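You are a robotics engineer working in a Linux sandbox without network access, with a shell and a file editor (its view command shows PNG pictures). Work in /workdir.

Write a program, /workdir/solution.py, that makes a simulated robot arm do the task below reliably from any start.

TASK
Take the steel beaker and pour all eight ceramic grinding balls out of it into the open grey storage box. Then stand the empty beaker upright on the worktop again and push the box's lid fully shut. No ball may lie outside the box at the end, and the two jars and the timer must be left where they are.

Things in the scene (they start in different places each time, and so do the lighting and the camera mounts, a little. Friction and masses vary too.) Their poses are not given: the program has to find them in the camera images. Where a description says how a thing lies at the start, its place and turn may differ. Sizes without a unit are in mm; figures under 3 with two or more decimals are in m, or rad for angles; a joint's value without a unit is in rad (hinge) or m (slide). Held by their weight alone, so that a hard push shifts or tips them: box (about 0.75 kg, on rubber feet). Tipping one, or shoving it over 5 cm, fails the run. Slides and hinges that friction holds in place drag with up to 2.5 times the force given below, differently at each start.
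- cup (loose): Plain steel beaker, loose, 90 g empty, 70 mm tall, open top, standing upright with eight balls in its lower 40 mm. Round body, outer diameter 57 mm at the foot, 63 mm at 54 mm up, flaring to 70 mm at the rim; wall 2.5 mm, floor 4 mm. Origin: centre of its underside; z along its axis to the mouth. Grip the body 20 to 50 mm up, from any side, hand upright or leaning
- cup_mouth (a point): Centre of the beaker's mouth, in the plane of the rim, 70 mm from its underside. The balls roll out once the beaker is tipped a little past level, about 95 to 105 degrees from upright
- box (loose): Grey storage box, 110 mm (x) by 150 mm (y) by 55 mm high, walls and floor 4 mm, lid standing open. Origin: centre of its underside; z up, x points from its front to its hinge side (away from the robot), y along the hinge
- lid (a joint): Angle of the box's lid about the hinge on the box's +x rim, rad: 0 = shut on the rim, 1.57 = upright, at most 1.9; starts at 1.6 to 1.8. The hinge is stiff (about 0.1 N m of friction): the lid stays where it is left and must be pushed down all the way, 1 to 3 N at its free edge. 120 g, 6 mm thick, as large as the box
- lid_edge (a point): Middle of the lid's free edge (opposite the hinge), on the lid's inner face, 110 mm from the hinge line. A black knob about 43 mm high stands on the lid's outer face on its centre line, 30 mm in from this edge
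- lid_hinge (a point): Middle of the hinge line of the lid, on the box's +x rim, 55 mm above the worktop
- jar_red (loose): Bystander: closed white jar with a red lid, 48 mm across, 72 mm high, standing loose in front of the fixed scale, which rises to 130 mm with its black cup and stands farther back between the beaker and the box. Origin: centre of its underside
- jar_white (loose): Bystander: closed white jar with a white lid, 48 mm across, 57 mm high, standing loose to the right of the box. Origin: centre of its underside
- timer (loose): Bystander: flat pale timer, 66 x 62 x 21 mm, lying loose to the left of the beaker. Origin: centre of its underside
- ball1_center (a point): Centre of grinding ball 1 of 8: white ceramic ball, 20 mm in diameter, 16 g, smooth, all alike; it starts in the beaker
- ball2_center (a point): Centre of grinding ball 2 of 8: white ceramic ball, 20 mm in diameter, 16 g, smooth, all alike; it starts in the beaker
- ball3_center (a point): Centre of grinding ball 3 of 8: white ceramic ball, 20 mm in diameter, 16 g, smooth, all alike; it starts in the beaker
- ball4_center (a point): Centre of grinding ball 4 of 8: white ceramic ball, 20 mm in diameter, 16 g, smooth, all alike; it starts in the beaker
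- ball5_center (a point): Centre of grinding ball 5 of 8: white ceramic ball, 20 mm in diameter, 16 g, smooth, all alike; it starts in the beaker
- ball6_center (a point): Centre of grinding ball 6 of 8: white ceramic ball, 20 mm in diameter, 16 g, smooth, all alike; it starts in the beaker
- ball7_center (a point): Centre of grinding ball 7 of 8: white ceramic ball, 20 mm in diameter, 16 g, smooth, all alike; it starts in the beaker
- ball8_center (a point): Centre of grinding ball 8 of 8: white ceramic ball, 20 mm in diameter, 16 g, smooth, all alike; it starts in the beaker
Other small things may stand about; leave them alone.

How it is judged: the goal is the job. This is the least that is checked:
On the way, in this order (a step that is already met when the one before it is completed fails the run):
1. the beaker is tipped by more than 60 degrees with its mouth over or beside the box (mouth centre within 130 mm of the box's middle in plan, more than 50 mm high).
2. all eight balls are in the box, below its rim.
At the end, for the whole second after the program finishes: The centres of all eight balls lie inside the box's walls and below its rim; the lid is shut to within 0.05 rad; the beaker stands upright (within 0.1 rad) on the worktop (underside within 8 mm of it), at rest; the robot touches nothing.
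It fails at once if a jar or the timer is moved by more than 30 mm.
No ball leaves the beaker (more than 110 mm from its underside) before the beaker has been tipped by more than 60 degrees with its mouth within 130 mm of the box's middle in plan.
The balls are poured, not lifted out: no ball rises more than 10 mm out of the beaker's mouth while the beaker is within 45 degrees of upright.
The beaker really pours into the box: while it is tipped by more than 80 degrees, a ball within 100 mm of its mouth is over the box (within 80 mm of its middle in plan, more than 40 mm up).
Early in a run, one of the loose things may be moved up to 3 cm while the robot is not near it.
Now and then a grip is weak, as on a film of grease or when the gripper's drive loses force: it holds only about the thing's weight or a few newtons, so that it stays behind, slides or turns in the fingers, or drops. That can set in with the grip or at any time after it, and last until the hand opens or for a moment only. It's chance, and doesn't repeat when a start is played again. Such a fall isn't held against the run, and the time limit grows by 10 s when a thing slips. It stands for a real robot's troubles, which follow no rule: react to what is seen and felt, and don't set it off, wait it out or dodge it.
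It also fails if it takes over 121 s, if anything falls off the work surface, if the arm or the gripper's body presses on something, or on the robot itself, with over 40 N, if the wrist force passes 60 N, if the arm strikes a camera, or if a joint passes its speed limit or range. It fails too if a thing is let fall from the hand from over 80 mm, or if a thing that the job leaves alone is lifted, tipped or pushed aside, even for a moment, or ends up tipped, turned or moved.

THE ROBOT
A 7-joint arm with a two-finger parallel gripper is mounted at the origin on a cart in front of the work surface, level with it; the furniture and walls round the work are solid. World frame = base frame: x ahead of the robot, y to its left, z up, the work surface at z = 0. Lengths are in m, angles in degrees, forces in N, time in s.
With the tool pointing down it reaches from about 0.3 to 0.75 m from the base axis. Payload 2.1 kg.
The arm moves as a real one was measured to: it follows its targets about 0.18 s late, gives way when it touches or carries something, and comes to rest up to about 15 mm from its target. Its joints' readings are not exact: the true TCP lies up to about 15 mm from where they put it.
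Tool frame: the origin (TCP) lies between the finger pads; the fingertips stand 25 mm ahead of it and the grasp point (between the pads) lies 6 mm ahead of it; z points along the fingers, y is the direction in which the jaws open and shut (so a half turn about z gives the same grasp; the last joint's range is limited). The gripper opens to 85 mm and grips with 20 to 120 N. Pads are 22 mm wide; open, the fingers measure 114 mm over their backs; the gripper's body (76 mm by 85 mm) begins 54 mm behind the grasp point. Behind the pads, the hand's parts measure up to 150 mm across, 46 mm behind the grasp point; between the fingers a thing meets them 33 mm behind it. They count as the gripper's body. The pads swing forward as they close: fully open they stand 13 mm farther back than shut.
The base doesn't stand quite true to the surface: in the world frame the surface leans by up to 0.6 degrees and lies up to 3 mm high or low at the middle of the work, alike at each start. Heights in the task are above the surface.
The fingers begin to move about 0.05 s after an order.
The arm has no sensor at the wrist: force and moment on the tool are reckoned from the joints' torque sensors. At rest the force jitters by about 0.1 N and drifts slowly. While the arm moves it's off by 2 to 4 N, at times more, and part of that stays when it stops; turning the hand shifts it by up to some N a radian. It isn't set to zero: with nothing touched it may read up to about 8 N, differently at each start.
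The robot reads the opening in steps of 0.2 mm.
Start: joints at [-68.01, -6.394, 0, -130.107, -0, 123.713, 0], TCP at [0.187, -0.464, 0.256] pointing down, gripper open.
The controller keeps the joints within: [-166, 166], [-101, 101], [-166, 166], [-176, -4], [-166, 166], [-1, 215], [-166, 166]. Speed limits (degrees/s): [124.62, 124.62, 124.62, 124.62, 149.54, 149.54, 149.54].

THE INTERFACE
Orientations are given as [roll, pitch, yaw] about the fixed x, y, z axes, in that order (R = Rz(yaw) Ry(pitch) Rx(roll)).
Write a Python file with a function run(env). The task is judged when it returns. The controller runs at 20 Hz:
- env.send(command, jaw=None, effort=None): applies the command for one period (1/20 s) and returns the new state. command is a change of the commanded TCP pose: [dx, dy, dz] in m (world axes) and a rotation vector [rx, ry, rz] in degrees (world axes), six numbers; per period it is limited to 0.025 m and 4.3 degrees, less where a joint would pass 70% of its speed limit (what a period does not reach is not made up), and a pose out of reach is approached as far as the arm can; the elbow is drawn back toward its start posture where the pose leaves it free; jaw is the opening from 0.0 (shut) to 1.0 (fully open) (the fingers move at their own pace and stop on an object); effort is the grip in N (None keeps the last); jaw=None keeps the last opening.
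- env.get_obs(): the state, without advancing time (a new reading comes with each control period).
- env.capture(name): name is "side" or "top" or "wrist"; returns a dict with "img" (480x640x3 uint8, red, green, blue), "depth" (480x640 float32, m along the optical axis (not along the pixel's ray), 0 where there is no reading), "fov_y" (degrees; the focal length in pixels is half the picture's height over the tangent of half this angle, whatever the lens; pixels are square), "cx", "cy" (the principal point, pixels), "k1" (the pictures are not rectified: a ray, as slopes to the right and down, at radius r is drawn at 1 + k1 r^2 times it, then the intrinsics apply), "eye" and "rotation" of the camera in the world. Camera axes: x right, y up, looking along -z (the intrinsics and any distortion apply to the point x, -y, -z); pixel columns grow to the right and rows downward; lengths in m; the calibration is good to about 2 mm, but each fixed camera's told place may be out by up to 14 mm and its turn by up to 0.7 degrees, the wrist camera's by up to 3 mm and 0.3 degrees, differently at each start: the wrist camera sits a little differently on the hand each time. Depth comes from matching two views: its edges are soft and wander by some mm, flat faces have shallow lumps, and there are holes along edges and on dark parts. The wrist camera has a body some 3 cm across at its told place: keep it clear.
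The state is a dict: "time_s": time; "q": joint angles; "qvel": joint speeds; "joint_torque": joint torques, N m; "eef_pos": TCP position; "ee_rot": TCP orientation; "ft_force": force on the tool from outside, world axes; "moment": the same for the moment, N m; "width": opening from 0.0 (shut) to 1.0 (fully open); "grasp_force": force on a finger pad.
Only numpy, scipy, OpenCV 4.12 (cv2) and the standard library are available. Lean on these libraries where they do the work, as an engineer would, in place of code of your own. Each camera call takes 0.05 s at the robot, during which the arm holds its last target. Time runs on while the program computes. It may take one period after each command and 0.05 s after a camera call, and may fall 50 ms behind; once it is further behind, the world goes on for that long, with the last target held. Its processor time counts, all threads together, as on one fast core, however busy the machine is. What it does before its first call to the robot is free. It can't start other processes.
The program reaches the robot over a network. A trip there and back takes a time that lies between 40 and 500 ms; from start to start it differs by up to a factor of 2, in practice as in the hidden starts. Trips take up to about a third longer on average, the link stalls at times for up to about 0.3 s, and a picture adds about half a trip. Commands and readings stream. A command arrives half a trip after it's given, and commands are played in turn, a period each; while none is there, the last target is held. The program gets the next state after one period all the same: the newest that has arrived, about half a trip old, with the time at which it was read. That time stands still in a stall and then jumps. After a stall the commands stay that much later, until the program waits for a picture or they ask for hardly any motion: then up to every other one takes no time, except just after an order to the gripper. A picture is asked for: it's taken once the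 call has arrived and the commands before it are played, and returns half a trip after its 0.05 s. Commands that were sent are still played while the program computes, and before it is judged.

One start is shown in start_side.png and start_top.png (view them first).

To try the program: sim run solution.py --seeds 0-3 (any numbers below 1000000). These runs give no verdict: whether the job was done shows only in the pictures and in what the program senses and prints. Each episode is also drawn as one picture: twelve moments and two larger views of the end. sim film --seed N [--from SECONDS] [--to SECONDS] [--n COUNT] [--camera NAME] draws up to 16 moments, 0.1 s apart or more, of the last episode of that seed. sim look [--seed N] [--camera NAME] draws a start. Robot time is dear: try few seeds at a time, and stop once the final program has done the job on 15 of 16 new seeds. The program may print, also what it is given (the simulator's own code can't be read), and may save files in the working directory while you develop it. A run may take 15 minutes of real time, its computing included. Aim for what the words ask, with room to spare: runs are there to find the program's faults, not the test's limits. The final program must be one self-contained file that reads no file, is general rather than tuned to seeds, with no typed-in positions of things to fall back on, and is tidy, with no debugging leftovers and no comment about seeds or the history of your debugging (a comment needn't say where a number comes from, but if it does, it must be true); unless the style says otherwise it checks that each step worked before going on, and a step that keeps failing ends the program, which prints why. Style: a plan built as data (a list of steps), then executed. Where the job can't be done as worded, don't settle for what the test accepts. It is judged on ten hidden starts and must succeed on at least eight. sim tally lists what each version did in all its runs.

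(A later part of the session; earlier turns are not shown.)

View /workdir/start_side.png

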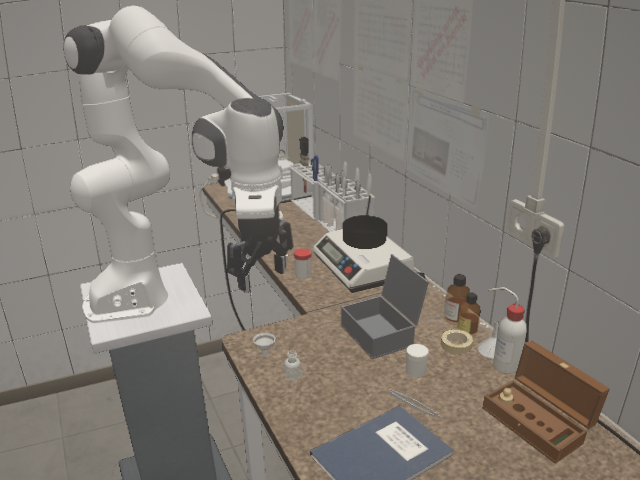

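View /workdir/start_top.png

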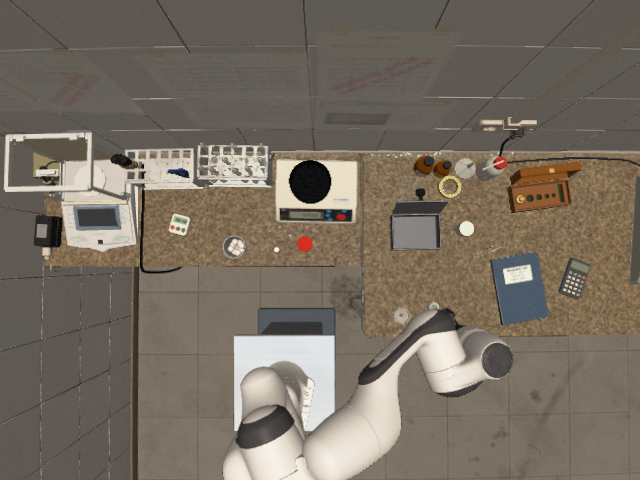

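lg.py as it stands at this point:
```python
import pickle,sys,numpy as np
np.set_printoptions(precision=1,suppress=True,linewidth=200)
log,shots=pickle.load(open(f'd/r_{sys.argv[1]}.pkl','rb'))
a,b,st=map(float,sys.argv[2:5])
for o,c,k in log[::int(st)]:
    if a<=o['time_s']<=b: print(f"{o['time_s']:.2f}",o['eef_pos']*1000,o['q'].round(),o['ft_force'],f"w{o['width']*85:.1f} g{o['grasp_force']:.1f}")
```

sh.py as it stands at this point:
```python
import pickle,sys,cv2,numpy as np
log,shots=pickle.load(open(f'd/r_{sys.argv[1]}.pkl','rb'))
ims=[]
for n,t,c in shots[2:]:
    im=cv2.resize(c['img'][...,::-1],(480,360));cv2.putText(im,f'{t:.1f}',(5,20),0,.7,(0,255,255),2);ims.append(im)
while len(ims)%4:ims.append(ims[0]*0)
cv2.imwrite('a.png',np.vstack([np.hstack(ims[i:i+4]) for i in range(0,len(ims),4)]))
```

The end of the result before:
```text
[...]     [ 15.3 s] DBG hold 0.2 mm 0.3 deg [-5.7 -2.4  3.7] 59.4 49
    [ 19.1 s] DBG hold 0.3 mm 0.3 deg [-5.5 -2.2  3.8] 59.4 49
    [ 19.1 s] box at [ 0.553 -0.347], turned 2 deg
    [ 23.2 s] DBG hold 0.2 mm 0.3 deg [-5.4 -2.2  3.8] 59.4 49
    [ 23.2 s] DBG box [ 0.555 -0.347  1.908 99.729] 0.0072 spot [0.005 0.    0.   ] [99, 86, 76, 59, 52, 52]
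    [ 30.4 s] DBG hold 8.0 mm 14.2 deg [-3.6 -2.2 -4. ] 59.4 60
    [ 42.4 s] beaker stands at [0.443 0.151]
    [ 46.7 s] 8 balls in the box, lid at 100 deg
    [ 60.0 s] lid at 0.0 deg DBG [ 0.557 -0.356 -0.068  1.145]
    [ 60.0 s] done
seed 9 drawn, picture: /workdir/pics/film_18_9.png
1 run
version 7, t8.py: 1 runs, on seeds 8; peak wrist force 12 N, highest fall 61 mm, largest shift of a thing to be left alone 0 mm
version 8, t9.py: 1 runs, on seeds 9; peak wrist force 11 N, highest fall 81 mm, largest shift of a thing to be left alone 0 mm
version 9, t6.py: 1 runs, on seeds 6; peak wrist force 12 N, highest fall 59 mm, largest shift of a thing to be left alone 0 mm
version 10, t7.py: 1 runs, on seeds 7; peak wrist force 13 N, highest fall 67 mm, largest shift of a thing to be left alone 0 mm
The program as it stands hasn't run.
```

```bash
cd /workdir; python3 lg.py 9271 24 32 4;echo; python3 lg.py 9271 48.5 58 3;  python3 sh.py 9271; sim film --seed 7 --from 26 --to 30.5 --n 16 --camera wrist
```

```bash
cd /workdir; python3 lg.py 6124 5.5 17.5 4; echo;python3 lg.py 9973 8 14 3
```

```text
24.61 [ 412.9 -392.7  127.7] [ -26.   11.  -13. -139. -135.  150.  -74.] [-1.8 -3.3 -4.1] w59.9 g48.6
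24.80 [ 413.2 -392.4  127.7] [ -26.   11.  -13. -139. -135.  150.  -74.] [-1.6 -3.6 -3.7] w59.9 g48.6
25.00 [ 413.4 -392.4  127.5] [ -27.   11.  -12. -139. -135.  150.  -74.] [-1. -4. -3.] w59.9 g48.6
25.20 [ 412.9 -393.5  127.4] [ -29.   11.  -11. -139. -135.  150.  -76.] [-1.4 -3.4 -2.6] w59.9 g48.6
25.40 [ 412.1 -395.4  127.6] [ -30.   11.  -10. -139. -135.  150.  -79.] [-0.6 -3.1  0. ] w59.9 g48.6
25.58 [ 411.9 -397.4  128.4] [ -31.   11.   -9. -139. -134.  151.  -84.] [-1.4 -3.7  2. ] w59.9 g48.6
25.80 [ 414.7 -398.5  126.9] [ -32.   12.   -8. -138. -134.  151.  -89.] [-2.1 -3.6 -0.3] w59.9 g48.6
25.99 [ 418.2 -399.2  122. ] [ -32.   13.   -7. -137. -133.  151.  -92.] [-2.4 -3.3 -0.9] w59.9 g48.6
26.20 [ 421.2 -400.   117.1] [ -33.   14.   -6. -136. -132.  151.  -95.] [-3.  -2.9 -1.3] w59.9 g48.6
26.40 [ 422.2 -400.6  115. ] [ -34.   14.   -5. -136. -132.  151.  -96.] [-2.8 -2.6 -1.4] w59.9 g48.6
26.61 [ 422.3 -400.9  114.5] [ -35.   14.   -5. -136. -132.  151.  -97.] [-2.4 -2.7 -1.4] w59.9 g48.6
26.78 [ 422.5 -401.4  114.3] [ -36.   14.   -4. -136. -131.  151.  -98.] [-1.4 -2.6 -1.7] w59.9 g48.6
26.98 [ 423.3 -402.   113.5] [ -36.   14.   -3. -136. -131.  150. -100.] [-1.5 -3.4 -1.7] w59.9 g48.6
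27.21 [ 424.7 -402.7  112.1] [ -37.   15.   -3. -135. -131.  150. -104.] [-0.9 -3.7 -0.9] w59.9 g48.6
27.41 [ 426.2 -403.3  110.6] [ -37.   15.   -2. -135. -131.  149. -107.] [-0.6 -4.  -1.9] w59.9 g48.6
27.60 [ 427.7 -403.7  109.1] [ -37.   16.   -2. -135. -131.  149. -110.] [-0.8 -3.6 -1.5] w59.9 g48.6
27.79 [ 429.3 -404.   107.6] [ -37.   16.   -2. -135. -131.  149. -114.] [-0.1 -5.5 -1.2] w59.9 g48.6
28.00 [ 431.  -404.1  105.4] [ -37.   16.   -2. -134. -131.  149. -117.] [ 0.4 -4.7 -0.8] w59.9 g48.6
28.19 [ 432.5 -404.   102.6] [ -37.   17.   -1. -134. -131.  148. -120.] [-1.1 -4.7  0.5] w59.9 g48.6
28.40 [ 434.4 -403.9   99.8] [ -37.   18.   -1. -134. -131.  148. -124.] [-0.4 -3.4 -0.7] w59.9 g48.6
28.58 [ 436.1 -403.8   98.5] [ -37.   18.   -1. -134. -131.  148. -127.] [-0.4 -2.6 -0.5] w59.9 g48.6
28.79 [ 438.  -403.9   98.6] [ -37.   18.   -1. -133. -131.  148. -130.] [-0.7 -1.4 -1.6] w59.9 g48.5
28.98 [ 439.7 -404.3   99.7] [ -37.   18.   -0. -133. -131.  147. -133.] [-0.2 -2.2 -1.3] w59.9 g49.9
29.20 [ 442.6 -405.6  101.7] [ -37.   18.    0. -133. -131.  145. -136.] [ 0.8 -1.5 -2.2] w59.9 g58.1
29.40 [ 445.4 -406.4  103.1] [ -37.   19.    1. -133. -131.  143. -139.] [ 0.2 -2.4 -1.4] w59.9 g67.6
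29.61 [ 449.5 -406.   104.3] [ -36.   19.    1. -133. -131.  142. -141.] [-0.6 -1.8 -0.8] w59.9 g74.7
29.79 [ 451.8 -404.3  104.9] [ -36.   19.    1. -134. -131.  140. -143.] [-1.5 -2.3 -0.7] w59.9 g82.1
29.99 [ 453.  -401.1  105.3] [ -35.   19.    1. -134. -132.  138. -145.] [-0.4 -2.1 -0.6] w59.9 g98.4
30.20 [ 453.7 -397.2  105.9] [ -34.   19.    1. -135. -132.  136. -147.] [-1.6 -1.3  0.8] w59.9 g98.4
30.40 [ 454.4 -393.3  106.7] [ -33.   19.    1. -136. -133.  133. -148.] [-1.  -2.1 -0.5] w59.9 g86.4
30.60 [ 454.8 -389.9  107.2] [ -32.   19.    1. -137. -133.  132. -150.] [-1.3 -1.5 -0.1] w59.9 g78.4
30.80 [ 454.3 -388.7  107.2] [ -31.   19.    0. -137. -133.  131. -150.] [-1.7 -0.6 -0.6] w59.9 g78.4
31.00 [ 453.5 -389.   107. ] [ -31.   19.   -0. -137. -133.  131. -150.] [-1.2 -0.9 -0.8] w59.9 g78.4
31.57 [ 452.8 -389.8  107.3] [ -30.   19.   -1. -137. -134.  131. -150.] [-0.6 -1.  -0.9] w59.9 g78.4
31.78 [ 452.8 -389.8  107.4] [ -30.   19.   -1. -137. -134.  131. -150.] [-0.6 -1.  -0.8] w59.9 g78.4
31.96 [ 452.8 -389.9  107.4] [ -30.   19.   -1. -137. -134.  131. -150.] [-0.6 -1.1 -0.6] w59.9 g78.4

48.52 [518.6 131.4  48.6] [  52.   30.  -17. -132.  -90.  126.  -18.] [-3.5 -2.2 -1.5] w85.1 g0.0
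48.67 [518.7 131.1  48.5] [  52.   30.  -18. -132.  -90.  126.  -18.] [-3.3 -2.  -1.2] w85.1 g0.0
48.83 [519.  130.4  48.4] [  52.   30.  -18. -132.  -90.  126.  -18.] [-3.2 -2.3 -0.1] w85.1 g0.0
48.98 [519.3 129.6  48.3] [  52.   30.  -18. -132.  -90.  126.  -18.] [-3.2 -2.4 -0.6] w85.1 g0.0
49.12 [519.7 128.9  48.2] [  52.   30.  -18. -132.  -90.  126.  -18.] [-3.1 -2.3 -0.8] w85.1 g0.0
49.27 [520.2 128.2  47.9] [  52.   30.  -18. -132.  -90.  126.  -18.] [-2.9 -2.2 -1.1] w85.1 g0.0
49.41 [520.6 127.7  47.7] [  52.   31.  -18. -132.  -90.  126.  -18.] [-2.3 -2.3 -0.9] w85.1 g0.0
49.56 [520.9 127.2  47.5] [  52.   31.  -18. -132.  -90.  126.  -18.] [-2.4 -2.2 -1. ] w85.1 g0.0
49.72 [521.3 126.8  47.3] [  52.   31.  -18. -132.  -90.  126.  -18.] [-2.1 -2.3 -0.8] w85.1 g0.0
49.88 [521.5 126.6  47.1] [  52.   31.  -18. -132.  -90.  126.  -18.] [-1.7 -2.5 -0.7] w68.3 g0.0
50.03 [522.2 126.7  47.4] [  52.   31.  -18. -132.  -90.  126.  -18.] [-2.4 -3.3 -0.2] w59.9 g50.0
50.17 [522.2 126.7  47.4] [  52.   31.  -18. -132.  -90.  126.  -18.] [-2.5 -3.6 -0.2] w59.9 g50.0
50.33 [522.2 126.7  47.4] [  52.   31.  -18. -132.  -90.  126.  -18.] [-2.4 -3.5 -0.1] w59.9 g50.0
50.84 [522.  126.8  46.8] [  52.   31.  -18. -132.  -90.  127.  -18.] [-2.7 -3.4 -0.5] w60.5 g18.3
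50.99 [522.  126.8  46.8] [  52.   31.  -18. -132.  -90.  127.  -18.] [-2.7 -3.3 -0.5] w60.5 g18.2
51.11 [522.  126.8  46.8] [  52.   31.  -18. -132.  -90.  127.  -18.] [-2.6 -3.3 -0.4] w60.5 g18.2
51.27 [522.  126.7  46.8] [  52.   31.  -18. -132.  -90.  127.  -18.] [-2.7 -3.3 -0.4] w60.5 g18.2
51.43 [522.2 126.4  46.9] [  52.   31.  -18. -132.  -90.  127.  -18.] [-2.6 -3.4 -1.6] w60.5 g18.2
51.57 [522.9 126.   47.5] [  52.   31.  -18. -132.  -90.  127.  -18.] [-2.6 -3.4 -1.7] w60.5 g17.9
51.73 [524.6 126.4  50.9] [  52.   30.  -19. -132.  -90.  127.  -18.] [-2.5 -3.  -1.3] w60.5 g19.0
51.88 [526.4 127.9  54.8] [  52.   30.  -19. -132.  -90.  127.  -18.] [-1.9 -3.5 -0.8] w60.5 g18.3
52.03 [527.4 129.1  57.3] [  52.   29.  -19. -132.  -90.  127.  -18.] [-2.7 -4.8 -1.2] w60.5 g18.2
52.54 [528.5 130.4  60.1] [  52.   29.  -19. -132.  -90.  127.  -19.] [-3.1 -5.5 -1.4] w60.5 g18.2
52.66 [528.7 130.7  60.6] [  52.   29.  -19. -132.  -90.  127.  -19.] [-3.5 -5.1 -1.7] w60.5 g18.2
53.18 [527.6 130.5  62.7] [  52.   29.  -19. -132.  -90.  127.  -19.] [-3.6 -4.  -2. ] w60.5 g18.2
53.30 [527.3 130.4  63.2] [  52.   28.  -19. -133.  -90.  127.  -19.] [-4.  -4.2 -1.9] w60.5 g18.2
53.48 [527.  130.2  63.3] [  52.   28.  -19. -133.  -90.  127.  -19.] [-4.1 -3.9 -1.7] w60.5 g18.2
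53.63 [526.4 129.5  63.6] [  52.   28.  -19. -133.  -90.  127.  -19.] [-4.2 -3.7 -1. ] w60.5 g18.2
53.78 [525.7 126.6  64.5] [  52.   28.  -19. -133.  -90.  126.  -20.] [-5.  -3.8 -1.3] w60.5 g18.3
53.93 [524.  123.5  66.5] [  52.   28.  -18. -133.  -90.  124.  -20.] [-4.1 -3.4  0.2] w60.5 g18.3
54.08 [521.4 122.6  65.7] [  52.   29.  -18. -133.  -90.  123.  -19.] [-3.5 -3.3 -0.7] w60.5 g18.3
54.23 [518.5 122.5  62.7] [  53.   30.  -18. -133.  -90.  121.  -19.] [-3.5 -3.5 -0.8] w60.5 g18.4
54.38 [516.7 122.9  60.6] [  54.   31.  -18. -133.  -90.  121.  -19.] [-3.  -4.4 -1.4] w60.5 g18.3
54.54 [516.5 123.3  60.4] [  54.   31.  -18. -133.  -90.  121.  -19.] [-3.2 -4.2 -1.1] w60.5 g18.2
54.68 [516.5 123.4  60.3] [  54.   31.  -18. -133.  -90.  121.  -18.] [-3.5 -4.3 -1.2] w60.5 g18.2
54.82 [515.9 123.4  59.2] [  54.   31.  -18. -133.  -90.  121.  -18.] [-3.5 -4.2 -2.5] w60.5 g18.2
54.98 [514.6 123.1  55.5] [  54.   31.  -18. -133.  -90.  121.  -17.] [-3.6 -4.5 -3.1] w60.5 g18.2
55.14 [514.6 123.4  51.2] [  54.   32.  -18. -133.  -90.  121.  -16.] [-2.8 -4.  -3.6] w60.5 g18.2
55.28 [515.3 124.1  48.5] [  54.   33.  -18. -132.  -90.  121.  -16.] [-3.4 -3.6 -3. ] w60.5 g18.3
55.39 [516.2 125.   47.3] [  54.   33.  -18. -132.  -90.  121.  -16.] [-2.6 -3.8 -1.8] w60.5 g17.7
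55.58 [517.9 126.4  46.6] [  54.   34.  -18. -132.  -90.  121.  -15.] [-2.4 -3.3 -1.2] w60.5 g17.3
55.73 [519.3 127.1  46.5] [  54.   34.  -18. -131.  -90.  121.  -15.] [-2.  -2.9 -1.3] w60.5 g17.3
55.88 [520.8 127.6  46.4] [  55.   34.  -19. -131.  -90.  121.  -15.] [-2.5 -4.  -1.5] w60.5 g17.2
56.03 [522.  128.   46.3] [  55.   34.  -19. -131.  -90.  121.  -15.] [-2.6 -3.4 -2.3] w65.2 g0.0
56.17 [522.8 128.2  46.1] [  55.   35.  -19. -131.  -90.  121.  -15.] [-2.8 -3.3 -2. ] w83.7 g0.0
56.34 [523.1 128.4  46.2] [  55.   35.  -19. -131.  -90.  121.  -15.] [-2.9 -4.  -1.9] w85.1 g0.0
56.49 [523.3 128.4  46.5] [  55.   35.  -19. -131.  -90.  121.  -15.] [-3.  -3.7 -2. ] w85.1 g0.0
56.62 [523.5 128.4  46.8] [  56.   35.  -19. -131.  -90.  121.  -15.] [-3.1 -3.4 -2. ] w85.1 g0.0
56.78 [523.7 128.4  47.1] [  56.   35.  -20. -131.  -90.  121.  -15.] [-3.2 -3.4 -2. ] w85.1 g0.0
56.93 [523.8 128.4  47.3] [  56.   35.  -20. -131.  -90.  121.  -15.] [-3.3 -3.4 -2. ] w85.1 g0.0
57.08 [523.8 128.6  47.4] [  56.   35.  -20. -131.  -90.  121.  -15.] [-3.1 -3.6 -1.7] w85.1 g0.0
57.23 [522.8 129.8  47.2] [  56.   35.  -20. -131.  -90.  121.  -15.] [-2.5 -3.5 -1.1] w85.1 g0.0
57.39 [518.9 134.8  46.4] [  57.   35.  -20. -131.  -89.  121.  -15.] [-1.5 -3.3 -1.7] w85.1 g0.0
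57.53 [513.4 142.6  46.1] [  58.   35.  -20. -131.  -88.  121.  -15.] [-2.  -4.7 -1.5] w85.1 g0.0
57.68 [506.2 153.5  47.7] [  60.   35.  -20. -131.  -86.  120.  -15.] [-1.2 -3.3 -1.5] w85.1 g0.0
57.80 [500.6 162.5  51.1] [  61.   34.  -19. -131.  -85.  119.  -15.] [-2.2 -2.4 -0.5] w85.1 g0.0
57.98 [492.5 172.4  61. ] [  61.   32.  -19. -132.  -83.  119.  -16.] [-3.4 -4.4 -2.6] w85.1 g0.0
picture: /workdir/pics/part_2_7.png
```

```text
5.56 [354.2 214.9 183.4] [ -13.  -25.   64. -155.  -36.  140.  -67.] [ 2.3  9.  -0.2] w85.1 g0.0
5.76 [357.4 219.4 181.4] [ -14.  -22.   64. -154.  -38.  139.  -66.] [ 2.   6.9 -0.3] w85.1 g0.0
5.96 [360.1 220.6 180.2] [ -14.  -21.   64. -153.  -40.  138.  -65.] [1.8 6.6 0.7] w85.1 g0.0
6.87 [379.5 208.6 186.7] [ -10.  -17.   54. -151.  -41.  137.  -64.] [ 3.1  5.9 -0.3] w85.1 g0.0
7.07 [378.9 209.2 186.7] [  -9.  -17.   54. -151.  -41.  137.  -64.] [ 3.1  6.5 -0.5] w85.1 g0.0
7.31 [379.  209.  187.1] [  -9.  -17.   54. -151.  -41.  137.  -64.] [ 2.8  6.4 -0.9] w85.1 g0.0
7.51 [379.1 208.  188. ] [  -8.  -17.   53. -151.  -41.  136.  -63.] [3.2 5.5 1. ] w85.1 g0.0
7.70 [380.2 206.3 184.1] [  -7.  -15.   53. -151.  -47.  135.  -58.] [2.3 7.1 2.4] w85.1 g0.0
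7.91 [378.  199.6 165.4] [  -7.   -8.   56. -151.  -62.  128.  -44.] [3.8 6.4 1.4] w85.1 g0.0
8.11 [372.7 193.6 138.1] [  -2.    4.   55. -151.  -76.  115.  -30.] [0.2 4.6 1.6] w85.1 g0.0
8.30 [369.3 196.1 112.4] [   5.   14.   50. -150.  -83.  106.  -21.] [ 1.2  6.6 -0.9] w85.1 g0.0
8.48 [366.6 199.   95.5] [  11.   18.   45. -149.  -85.  103.  -18.] [1.4 7.9 0.1] w85.1 g0.0
8.68 [367.7 202.1  92.8] [  15.   18.   41. -148.  -85.  103.  -17.] [2.  6.7 0.6] w85.1 g0.0
8.88 [370.4 205.3  91.1] [  19.   18.   37. -147.  -85.  104.  -17.] [1.9 8.1 0.7] w85.1 g0.0
9.11 [373.1 206.8  89.7] [  23.   18.   33. -147.  -85.  105.  -17.] [3.2 7.1 0.3] w85.1 g0.0
9.31 [375.4 207.7  91. ] [  27.   18.   29. -147.  -85.  106.  -16.] [ 2.3  7.5 -0.2] w85.1 g0.0
9.49 [377.5 208.5  93.1] [  30.   17.   26. -147.  -85.  106.  -16.] [ 0.8  8.3 -0.2] w85.1 g0.0
9.71 [379.9 209.5  95.6] [  33.   17.   23. -147.  -85.  107.  -16.] [ 1.3  8.  -0.5] w85.1 g0.0
9.88 [381.3 210.2  97.3] [  35.   16.   21. -147.  -85.  108.  -16.] [ 1.6  8.2 -0.3] w85.1 g0.0
10.11 [381.8 210.5  98.9] [  38.   16.   18. -147.  -84.  108.  -16.] [ 0.6  8.1 -0.2] w85.1 g0.0
10.30 [381.5 210.5  99.7] [  40.   15.   16. -147.  -84.  109.  -16.] [ 1.1  7.5 -0.1] w85.1 g0.0
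10.47 [380.5 209.8 100. ] [  42.   15.   15. -147.  -83.  109.  -16.] [1.4 7.5 0.1] w85.1 g0.0
11.02 [375.4 205.3  99.6] [  46.   14.   10. -148.  -82.  110.  -16.] [2.7 7.4 1.1] w85.1 g0.0
11.43 [374.8 204.8 100. ] [  47.   14.   10. -148.  -82.  111.  -16.] [2.5 7.7 0.2] w85.1 g0.0
11.62 [374.7 204.3  99.6] [  47.   14.    9. -148.  -82.  111.  -16.] [2.9 7.1 0. ] w85.1 g0.0
11.80 [374.8 203.2  98.6] [  48.   14.    8. -148.  -82.  111.  -16.] [2.4 6.9 0.5] w85.1 g0.0
11.98 [376.  199.5  96.6] [  49.   14.    7. -148.  -82.  112.  -16.] [2.  6.5 0.8] w85.1 g0.0
12.22 [381.6 190.7  90.6] [  49.   14.    4. -148.  -83.  114.  -16.] [2.6 7.5 0.3] w85.1 g0.0
12.39 [386.5 183.4  83.2] [  49.   15.    3. -148.  -84.  115.  -16.] [3.1 6.1 1.1] w85.1 g0.0
12.59 [389.3 177.7  76.6] [  50.   16.    1. -148.  -85.  116.  -16.] [2.7 5.8 0.6] w85.1 g0.0
12.82 [389.6 177.6  74.2] [  51.   17.   -0. -148.  -86.  116.  -16.] [3.  6.3 1. ] w85.1 g0.0
12.98 [390.6 179.1  73.3] [  52.   17.   -1. -148.  -86.  116.  -16.] [2.8 6.7 0.1] w85.1 g0.0
13.21 [395.4 179.8  70.4] [  53.   18.   -2. -148.  -87.  117.  -16.] [ 2.7  7.6 -1.6] w85.1 g0.0
13.42 [403.9 177.4  65.2] [  53.   19.   -4. -147.  -88.  117.  -15.] [ 2.7  6.4 -1. ] w85.1 g0.0
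13.62 [413.2 173.7  59.3] [  53.   21.   -5. -146.  -90.  118.  -14.] [2.  7.2 0.8] w85.1 g0.0
13.81 [421.5 170.3  54. ] [  53.   22.   -6. -145.  -91.  119.  -13.] [ 1.7  9.6 -0.4] w85.1 g0.0
14.03 [430.4 166.   48.5] [  53.   24.   -8. -144.  -92.  120.  -12.] [ 2.9  9.  -0.6] w85.1 g0.0
14.19 [435.4 163.4  45.1] [  53.   24.   -9. -143.  -93.  120.  -11.] [ 2.6  7.9 -0.8] w85.1 g0.0
14.37 [437.8 162.5  43.2] [  53.   25.   -9. -143.  -93.  120.  -11.] [ 3.   7.8 -0.6] w85.1 g0.0
14.63 [438.5 163.2  42.9] [  54.   25.  -10. -143.  -93.  121.  -11.] [ 3.3  8.  -1. ] w85.1 g0.0
14.79 [438.7 163.3  43.1] [  54.   25.  -10. -143.  -93.  121.  -11.] [ 3.4  7.6 -1.1] w85.1 g0.0
15.02 [439.2 163.1  43.3] [  55.   25.  -11. -143.  -93.  121.  -11.] [ 3.1  7.6 -1.5] w85.1 g0.0
15.22 [439.5 163.   43.5] [  55.   25.  -11. -143.  -93.  121.  -11.] [ 3.   7.6 -0.9] w85.1 g0.0
15.40 [439.8 162.9  43.7] [  55.   25.  -11. -143.  -93.  121.  -11.] [ 2.9  7.5 -1.1] w85.1 g0.0
15.61 [440.1 162.8  43.9] [  56.   25.  -12. -143.  -93.  122.  -11.] [ 3.   7.7 -1.2] w85.1 g0.0
15.77 [440.3 162.8  44. ] [  56.   25.  -12. -143.  -93.  122.  -11.] [ 3.1  7.6 -1.3] w85.1 g0.0
16.00 [440.5 162.9  44.2] [  56.   25.  -12. -143.  -93.  122.  -11.] [ 3.4  7.7 -1.3] w85.1 g0.0
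16.21 [440.7 163.   44.3] [  56.   25.  -12. -143.  -93.  122.  -11.] [ 3.1  7.2 -1.4] w85.1 g0.0
16.43 [440.8 163.1  44.5] [  57.   25.  -13. -143.  -93.  122.  -11.] [ 2.9  7.2 -1.3] w85.1 g0.0
16.62 [440.9 163.2  44.6] [  57.   25.  -13. -143.  -93.  122.  -11.] [ 3.2  7.5 -1.3] w85.1 g0.0
16.82 [441.  163.4  44.7] [  57.   25.  -13. -143.  -93.  122.  -11.] [ 3.   7.3 -1.3] w79.5 g0.0
17.01 [441.1 162.9  45.1] [  57.   25.  -13. -143.  -93.  122.  -11.] [ 2.7  7.5 -0.5] w60.5 g48.2
17.23 [441.1 163.   45.1] [  57.   25.  -13. -143.  -93.  122.  -11.] [ 2.5  7.3 -1. ] w60.5 g48.4

8.37 [372.7 199.2  97.5] [  29.   16.   27. -148.  -83.  106.  -17.] [-6.5 -1.8 -4. ] w85.1 g0.0
8.52 [372.9 199.2  97.5] [  30.   16.   26. -148.  -83.  106.  -17.] [-6.7 -1.7 -4. ] w85.1 g0.0
8.67 [373.6 198.6  96.6] [  31.   16.   25. -148.  -83.  107.  -17.] [-6.6 -1.  -4. ] w85.1 g0.0
8.81 [374.4 197.9  95.6] [  33.   16.   23. -148.  -83.  107.  -17.] [-6.2 -0.6 -3.4] w85.1 g0.0
8.93 [375.7 196.2  94.1] [  34.   16.   21. -148.  -83.  108.  -17.] [-5.8 -0.9 -4.3] w85.1 g0.0
9.12 [381.9 192.5  91.8] [  36.   16.   18. -148.  -84.  109.  -16.] [-6.  -1.3 -2.7] w85.1 g0.0
9.27 [388.7 187.6  88.3] [  37.   16.   16. -148.  -86.  110.  -16.] [-5.6 -1.3 -1.8] w85.1 g0.0
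9.38 [392.6 183.1  83.5] [  38.   17.   14. -148.  -87.  111.  -15.] [-5.3 -0.5 -3.3] w85.1 g0.0
9.54 [394.9 178.3  77.3] [  39.   17.   12. -148.  -88.  112.  -14.] [-4.5 -2.4 -3. ] w85.1 g0.0
9.72 [395.  177.4  74. ] [  40.   18.   10. -148.  -88.  112.  -14.] [-5.4 -2.4 -2.4] w85.1 g0.0
9.86 [394.7 178.9  73.4] [  42.   18.    9. -148.  -88.  113.  -14.] [-5.3 -2.2 -1.8] w85.1 g0.0
9.99 [394.8 180.1  73.2] [  43.   18.    8. -148.  -88.  113.  -14.] [-5.1 -1.9 -2.8] w85.1 g0.0
10.15 [395.9 179.8  72.2] [  44.   18.    6. -147.  -88.  113.  -14.] [-5.7 -1.9 -2.8] w85.1 g0.0
10.31 [398.9 177.3  69.7] [  45.   19.    5. -147.  -88.  114.  -13.] [-6.  -1.3 -2.8] w85.1 g0.0
10.44 [403.4 174.   66.6] [  46.   19.    3. -147.  -89.  114.  -13.] [-5.7 -1.1 -2.7] w85.1 g0.0
10.60 [409.5 169.4  62.3] [  46.   20.    2. -146.  -90.  115.  -13.] [-5.7 -0.8 -3.1] w85.1 g0.0
10.76 [415.4 165.2  58.1] [  47.   21.    0. -146.  -91.  116.  -13.] [-5.3 -0.9 -2.7] w85.1 g0.0
10.90 [420.4 161.9  54.7] [  47.   22.   -1. -145.  -92.  117.  -12.] [-5.6 -0.8 -2.3] w85.1 g0.0
11.07 [425.7 158.3  51.1] [  47.   22.   -2. -145.  -92.  117.  -12.] [-5.1 -1.4 -3.5] w85.1 g0.0
11.21 [429.  156.2  48.7] [  48.   23.   -3. -145.  -93.  118.  -12.] [-6.1 -1.4 -2.5] w85.1 g0.0
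11.35 [430.6 155.5  47.4] [  48.   23.   -4. -144.  -93.  118.  -12.] [-5.9 -1.2 -2.2] w85.1 g0.0
11.52 [431.1 156.   47.1] [  49.   23.   -5. -144.  -93.  118.  -11.] [-5.9 -1.7 -2.2] w85.1 g0.0
11.67 [431.3 156.6  47.2] [  50.   23.   -5. -144.  -93.  119.  -11.] [-6.  -1.9 -2.2] w85.1 g0.0
11.80 [431.5 156.7  47.4] [  50.   23.   -6. -144.  -93.  119.  -11.] [-6.2 -1.9 -2.7] w85.1 g0.0
11.97 [432.  156.3  47.4] [  51.   24.   -7. -144.  -93.  119.  -11.] [-6.1 -2.6 -2.9] w85.1 g0.0
12.12 [432.4 155.6  47.2] [  51.   24.   -7. -144.  -93.  119.  -11.] [-6.2 -2.5 -3. ] w85.1 g0.0
12.25 [432.7 155.   47.1] [  52.   24.   -8. -144.  -93.  119.  -11.] [-5.5 -2.  -2.9] w85.1 g0.0
12.42 [433.1 154.4  46.9] [  52.   24.   -8. -144.  -93.  120.  -11.] [-5.7 -2.1 -2.5] w85.1 g0.0
12.55 [433.3 154.1  46.8] [  52.   24.   -8. -144.  -93.  120.  -11.] [-5.5 -2.4 -2.5] w85.1 g0.0
12.72 [433.6 153.7  46.7] [  53.   24.   -9. -144.  -93.  120.  -11.] [-5.5 -2.3 -2.1] w85.1 g0.0
12.83 [433.8 153.6  46.6] [  53.   24.   -9. -144.  -93.  120.  -11.] [-5.9 -2.6 -2.4] w78.4 g0.0
13.02 [434.5 153.8  46.9] [  53.   24.  -10. -144.  -93.  120.  -11.] [-6.  -2.8 -1.9] w60.5 g48.3
13.17 [434.3 154.   46.4] [  54.   24.  -10. -144.  -93.  120.  -11.] [-6.6 -2.7 -3.1] w59.4 g49.4
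13.32 [434.3 154.   46.4] [  54.   24.  -10. -144.  -93.  120.  -11.] [-6.5 -3.4 -2.8] w59.4 g49.5
13.47 [434.4 154.   46.4] [  54.   24.  -10. -144.  -93.  121.  -11.] [-6.6 -3.5 -3. ] w59.4 g49.4
```

View /workdir/pics/part_2_7.png

View /workdir/a.png

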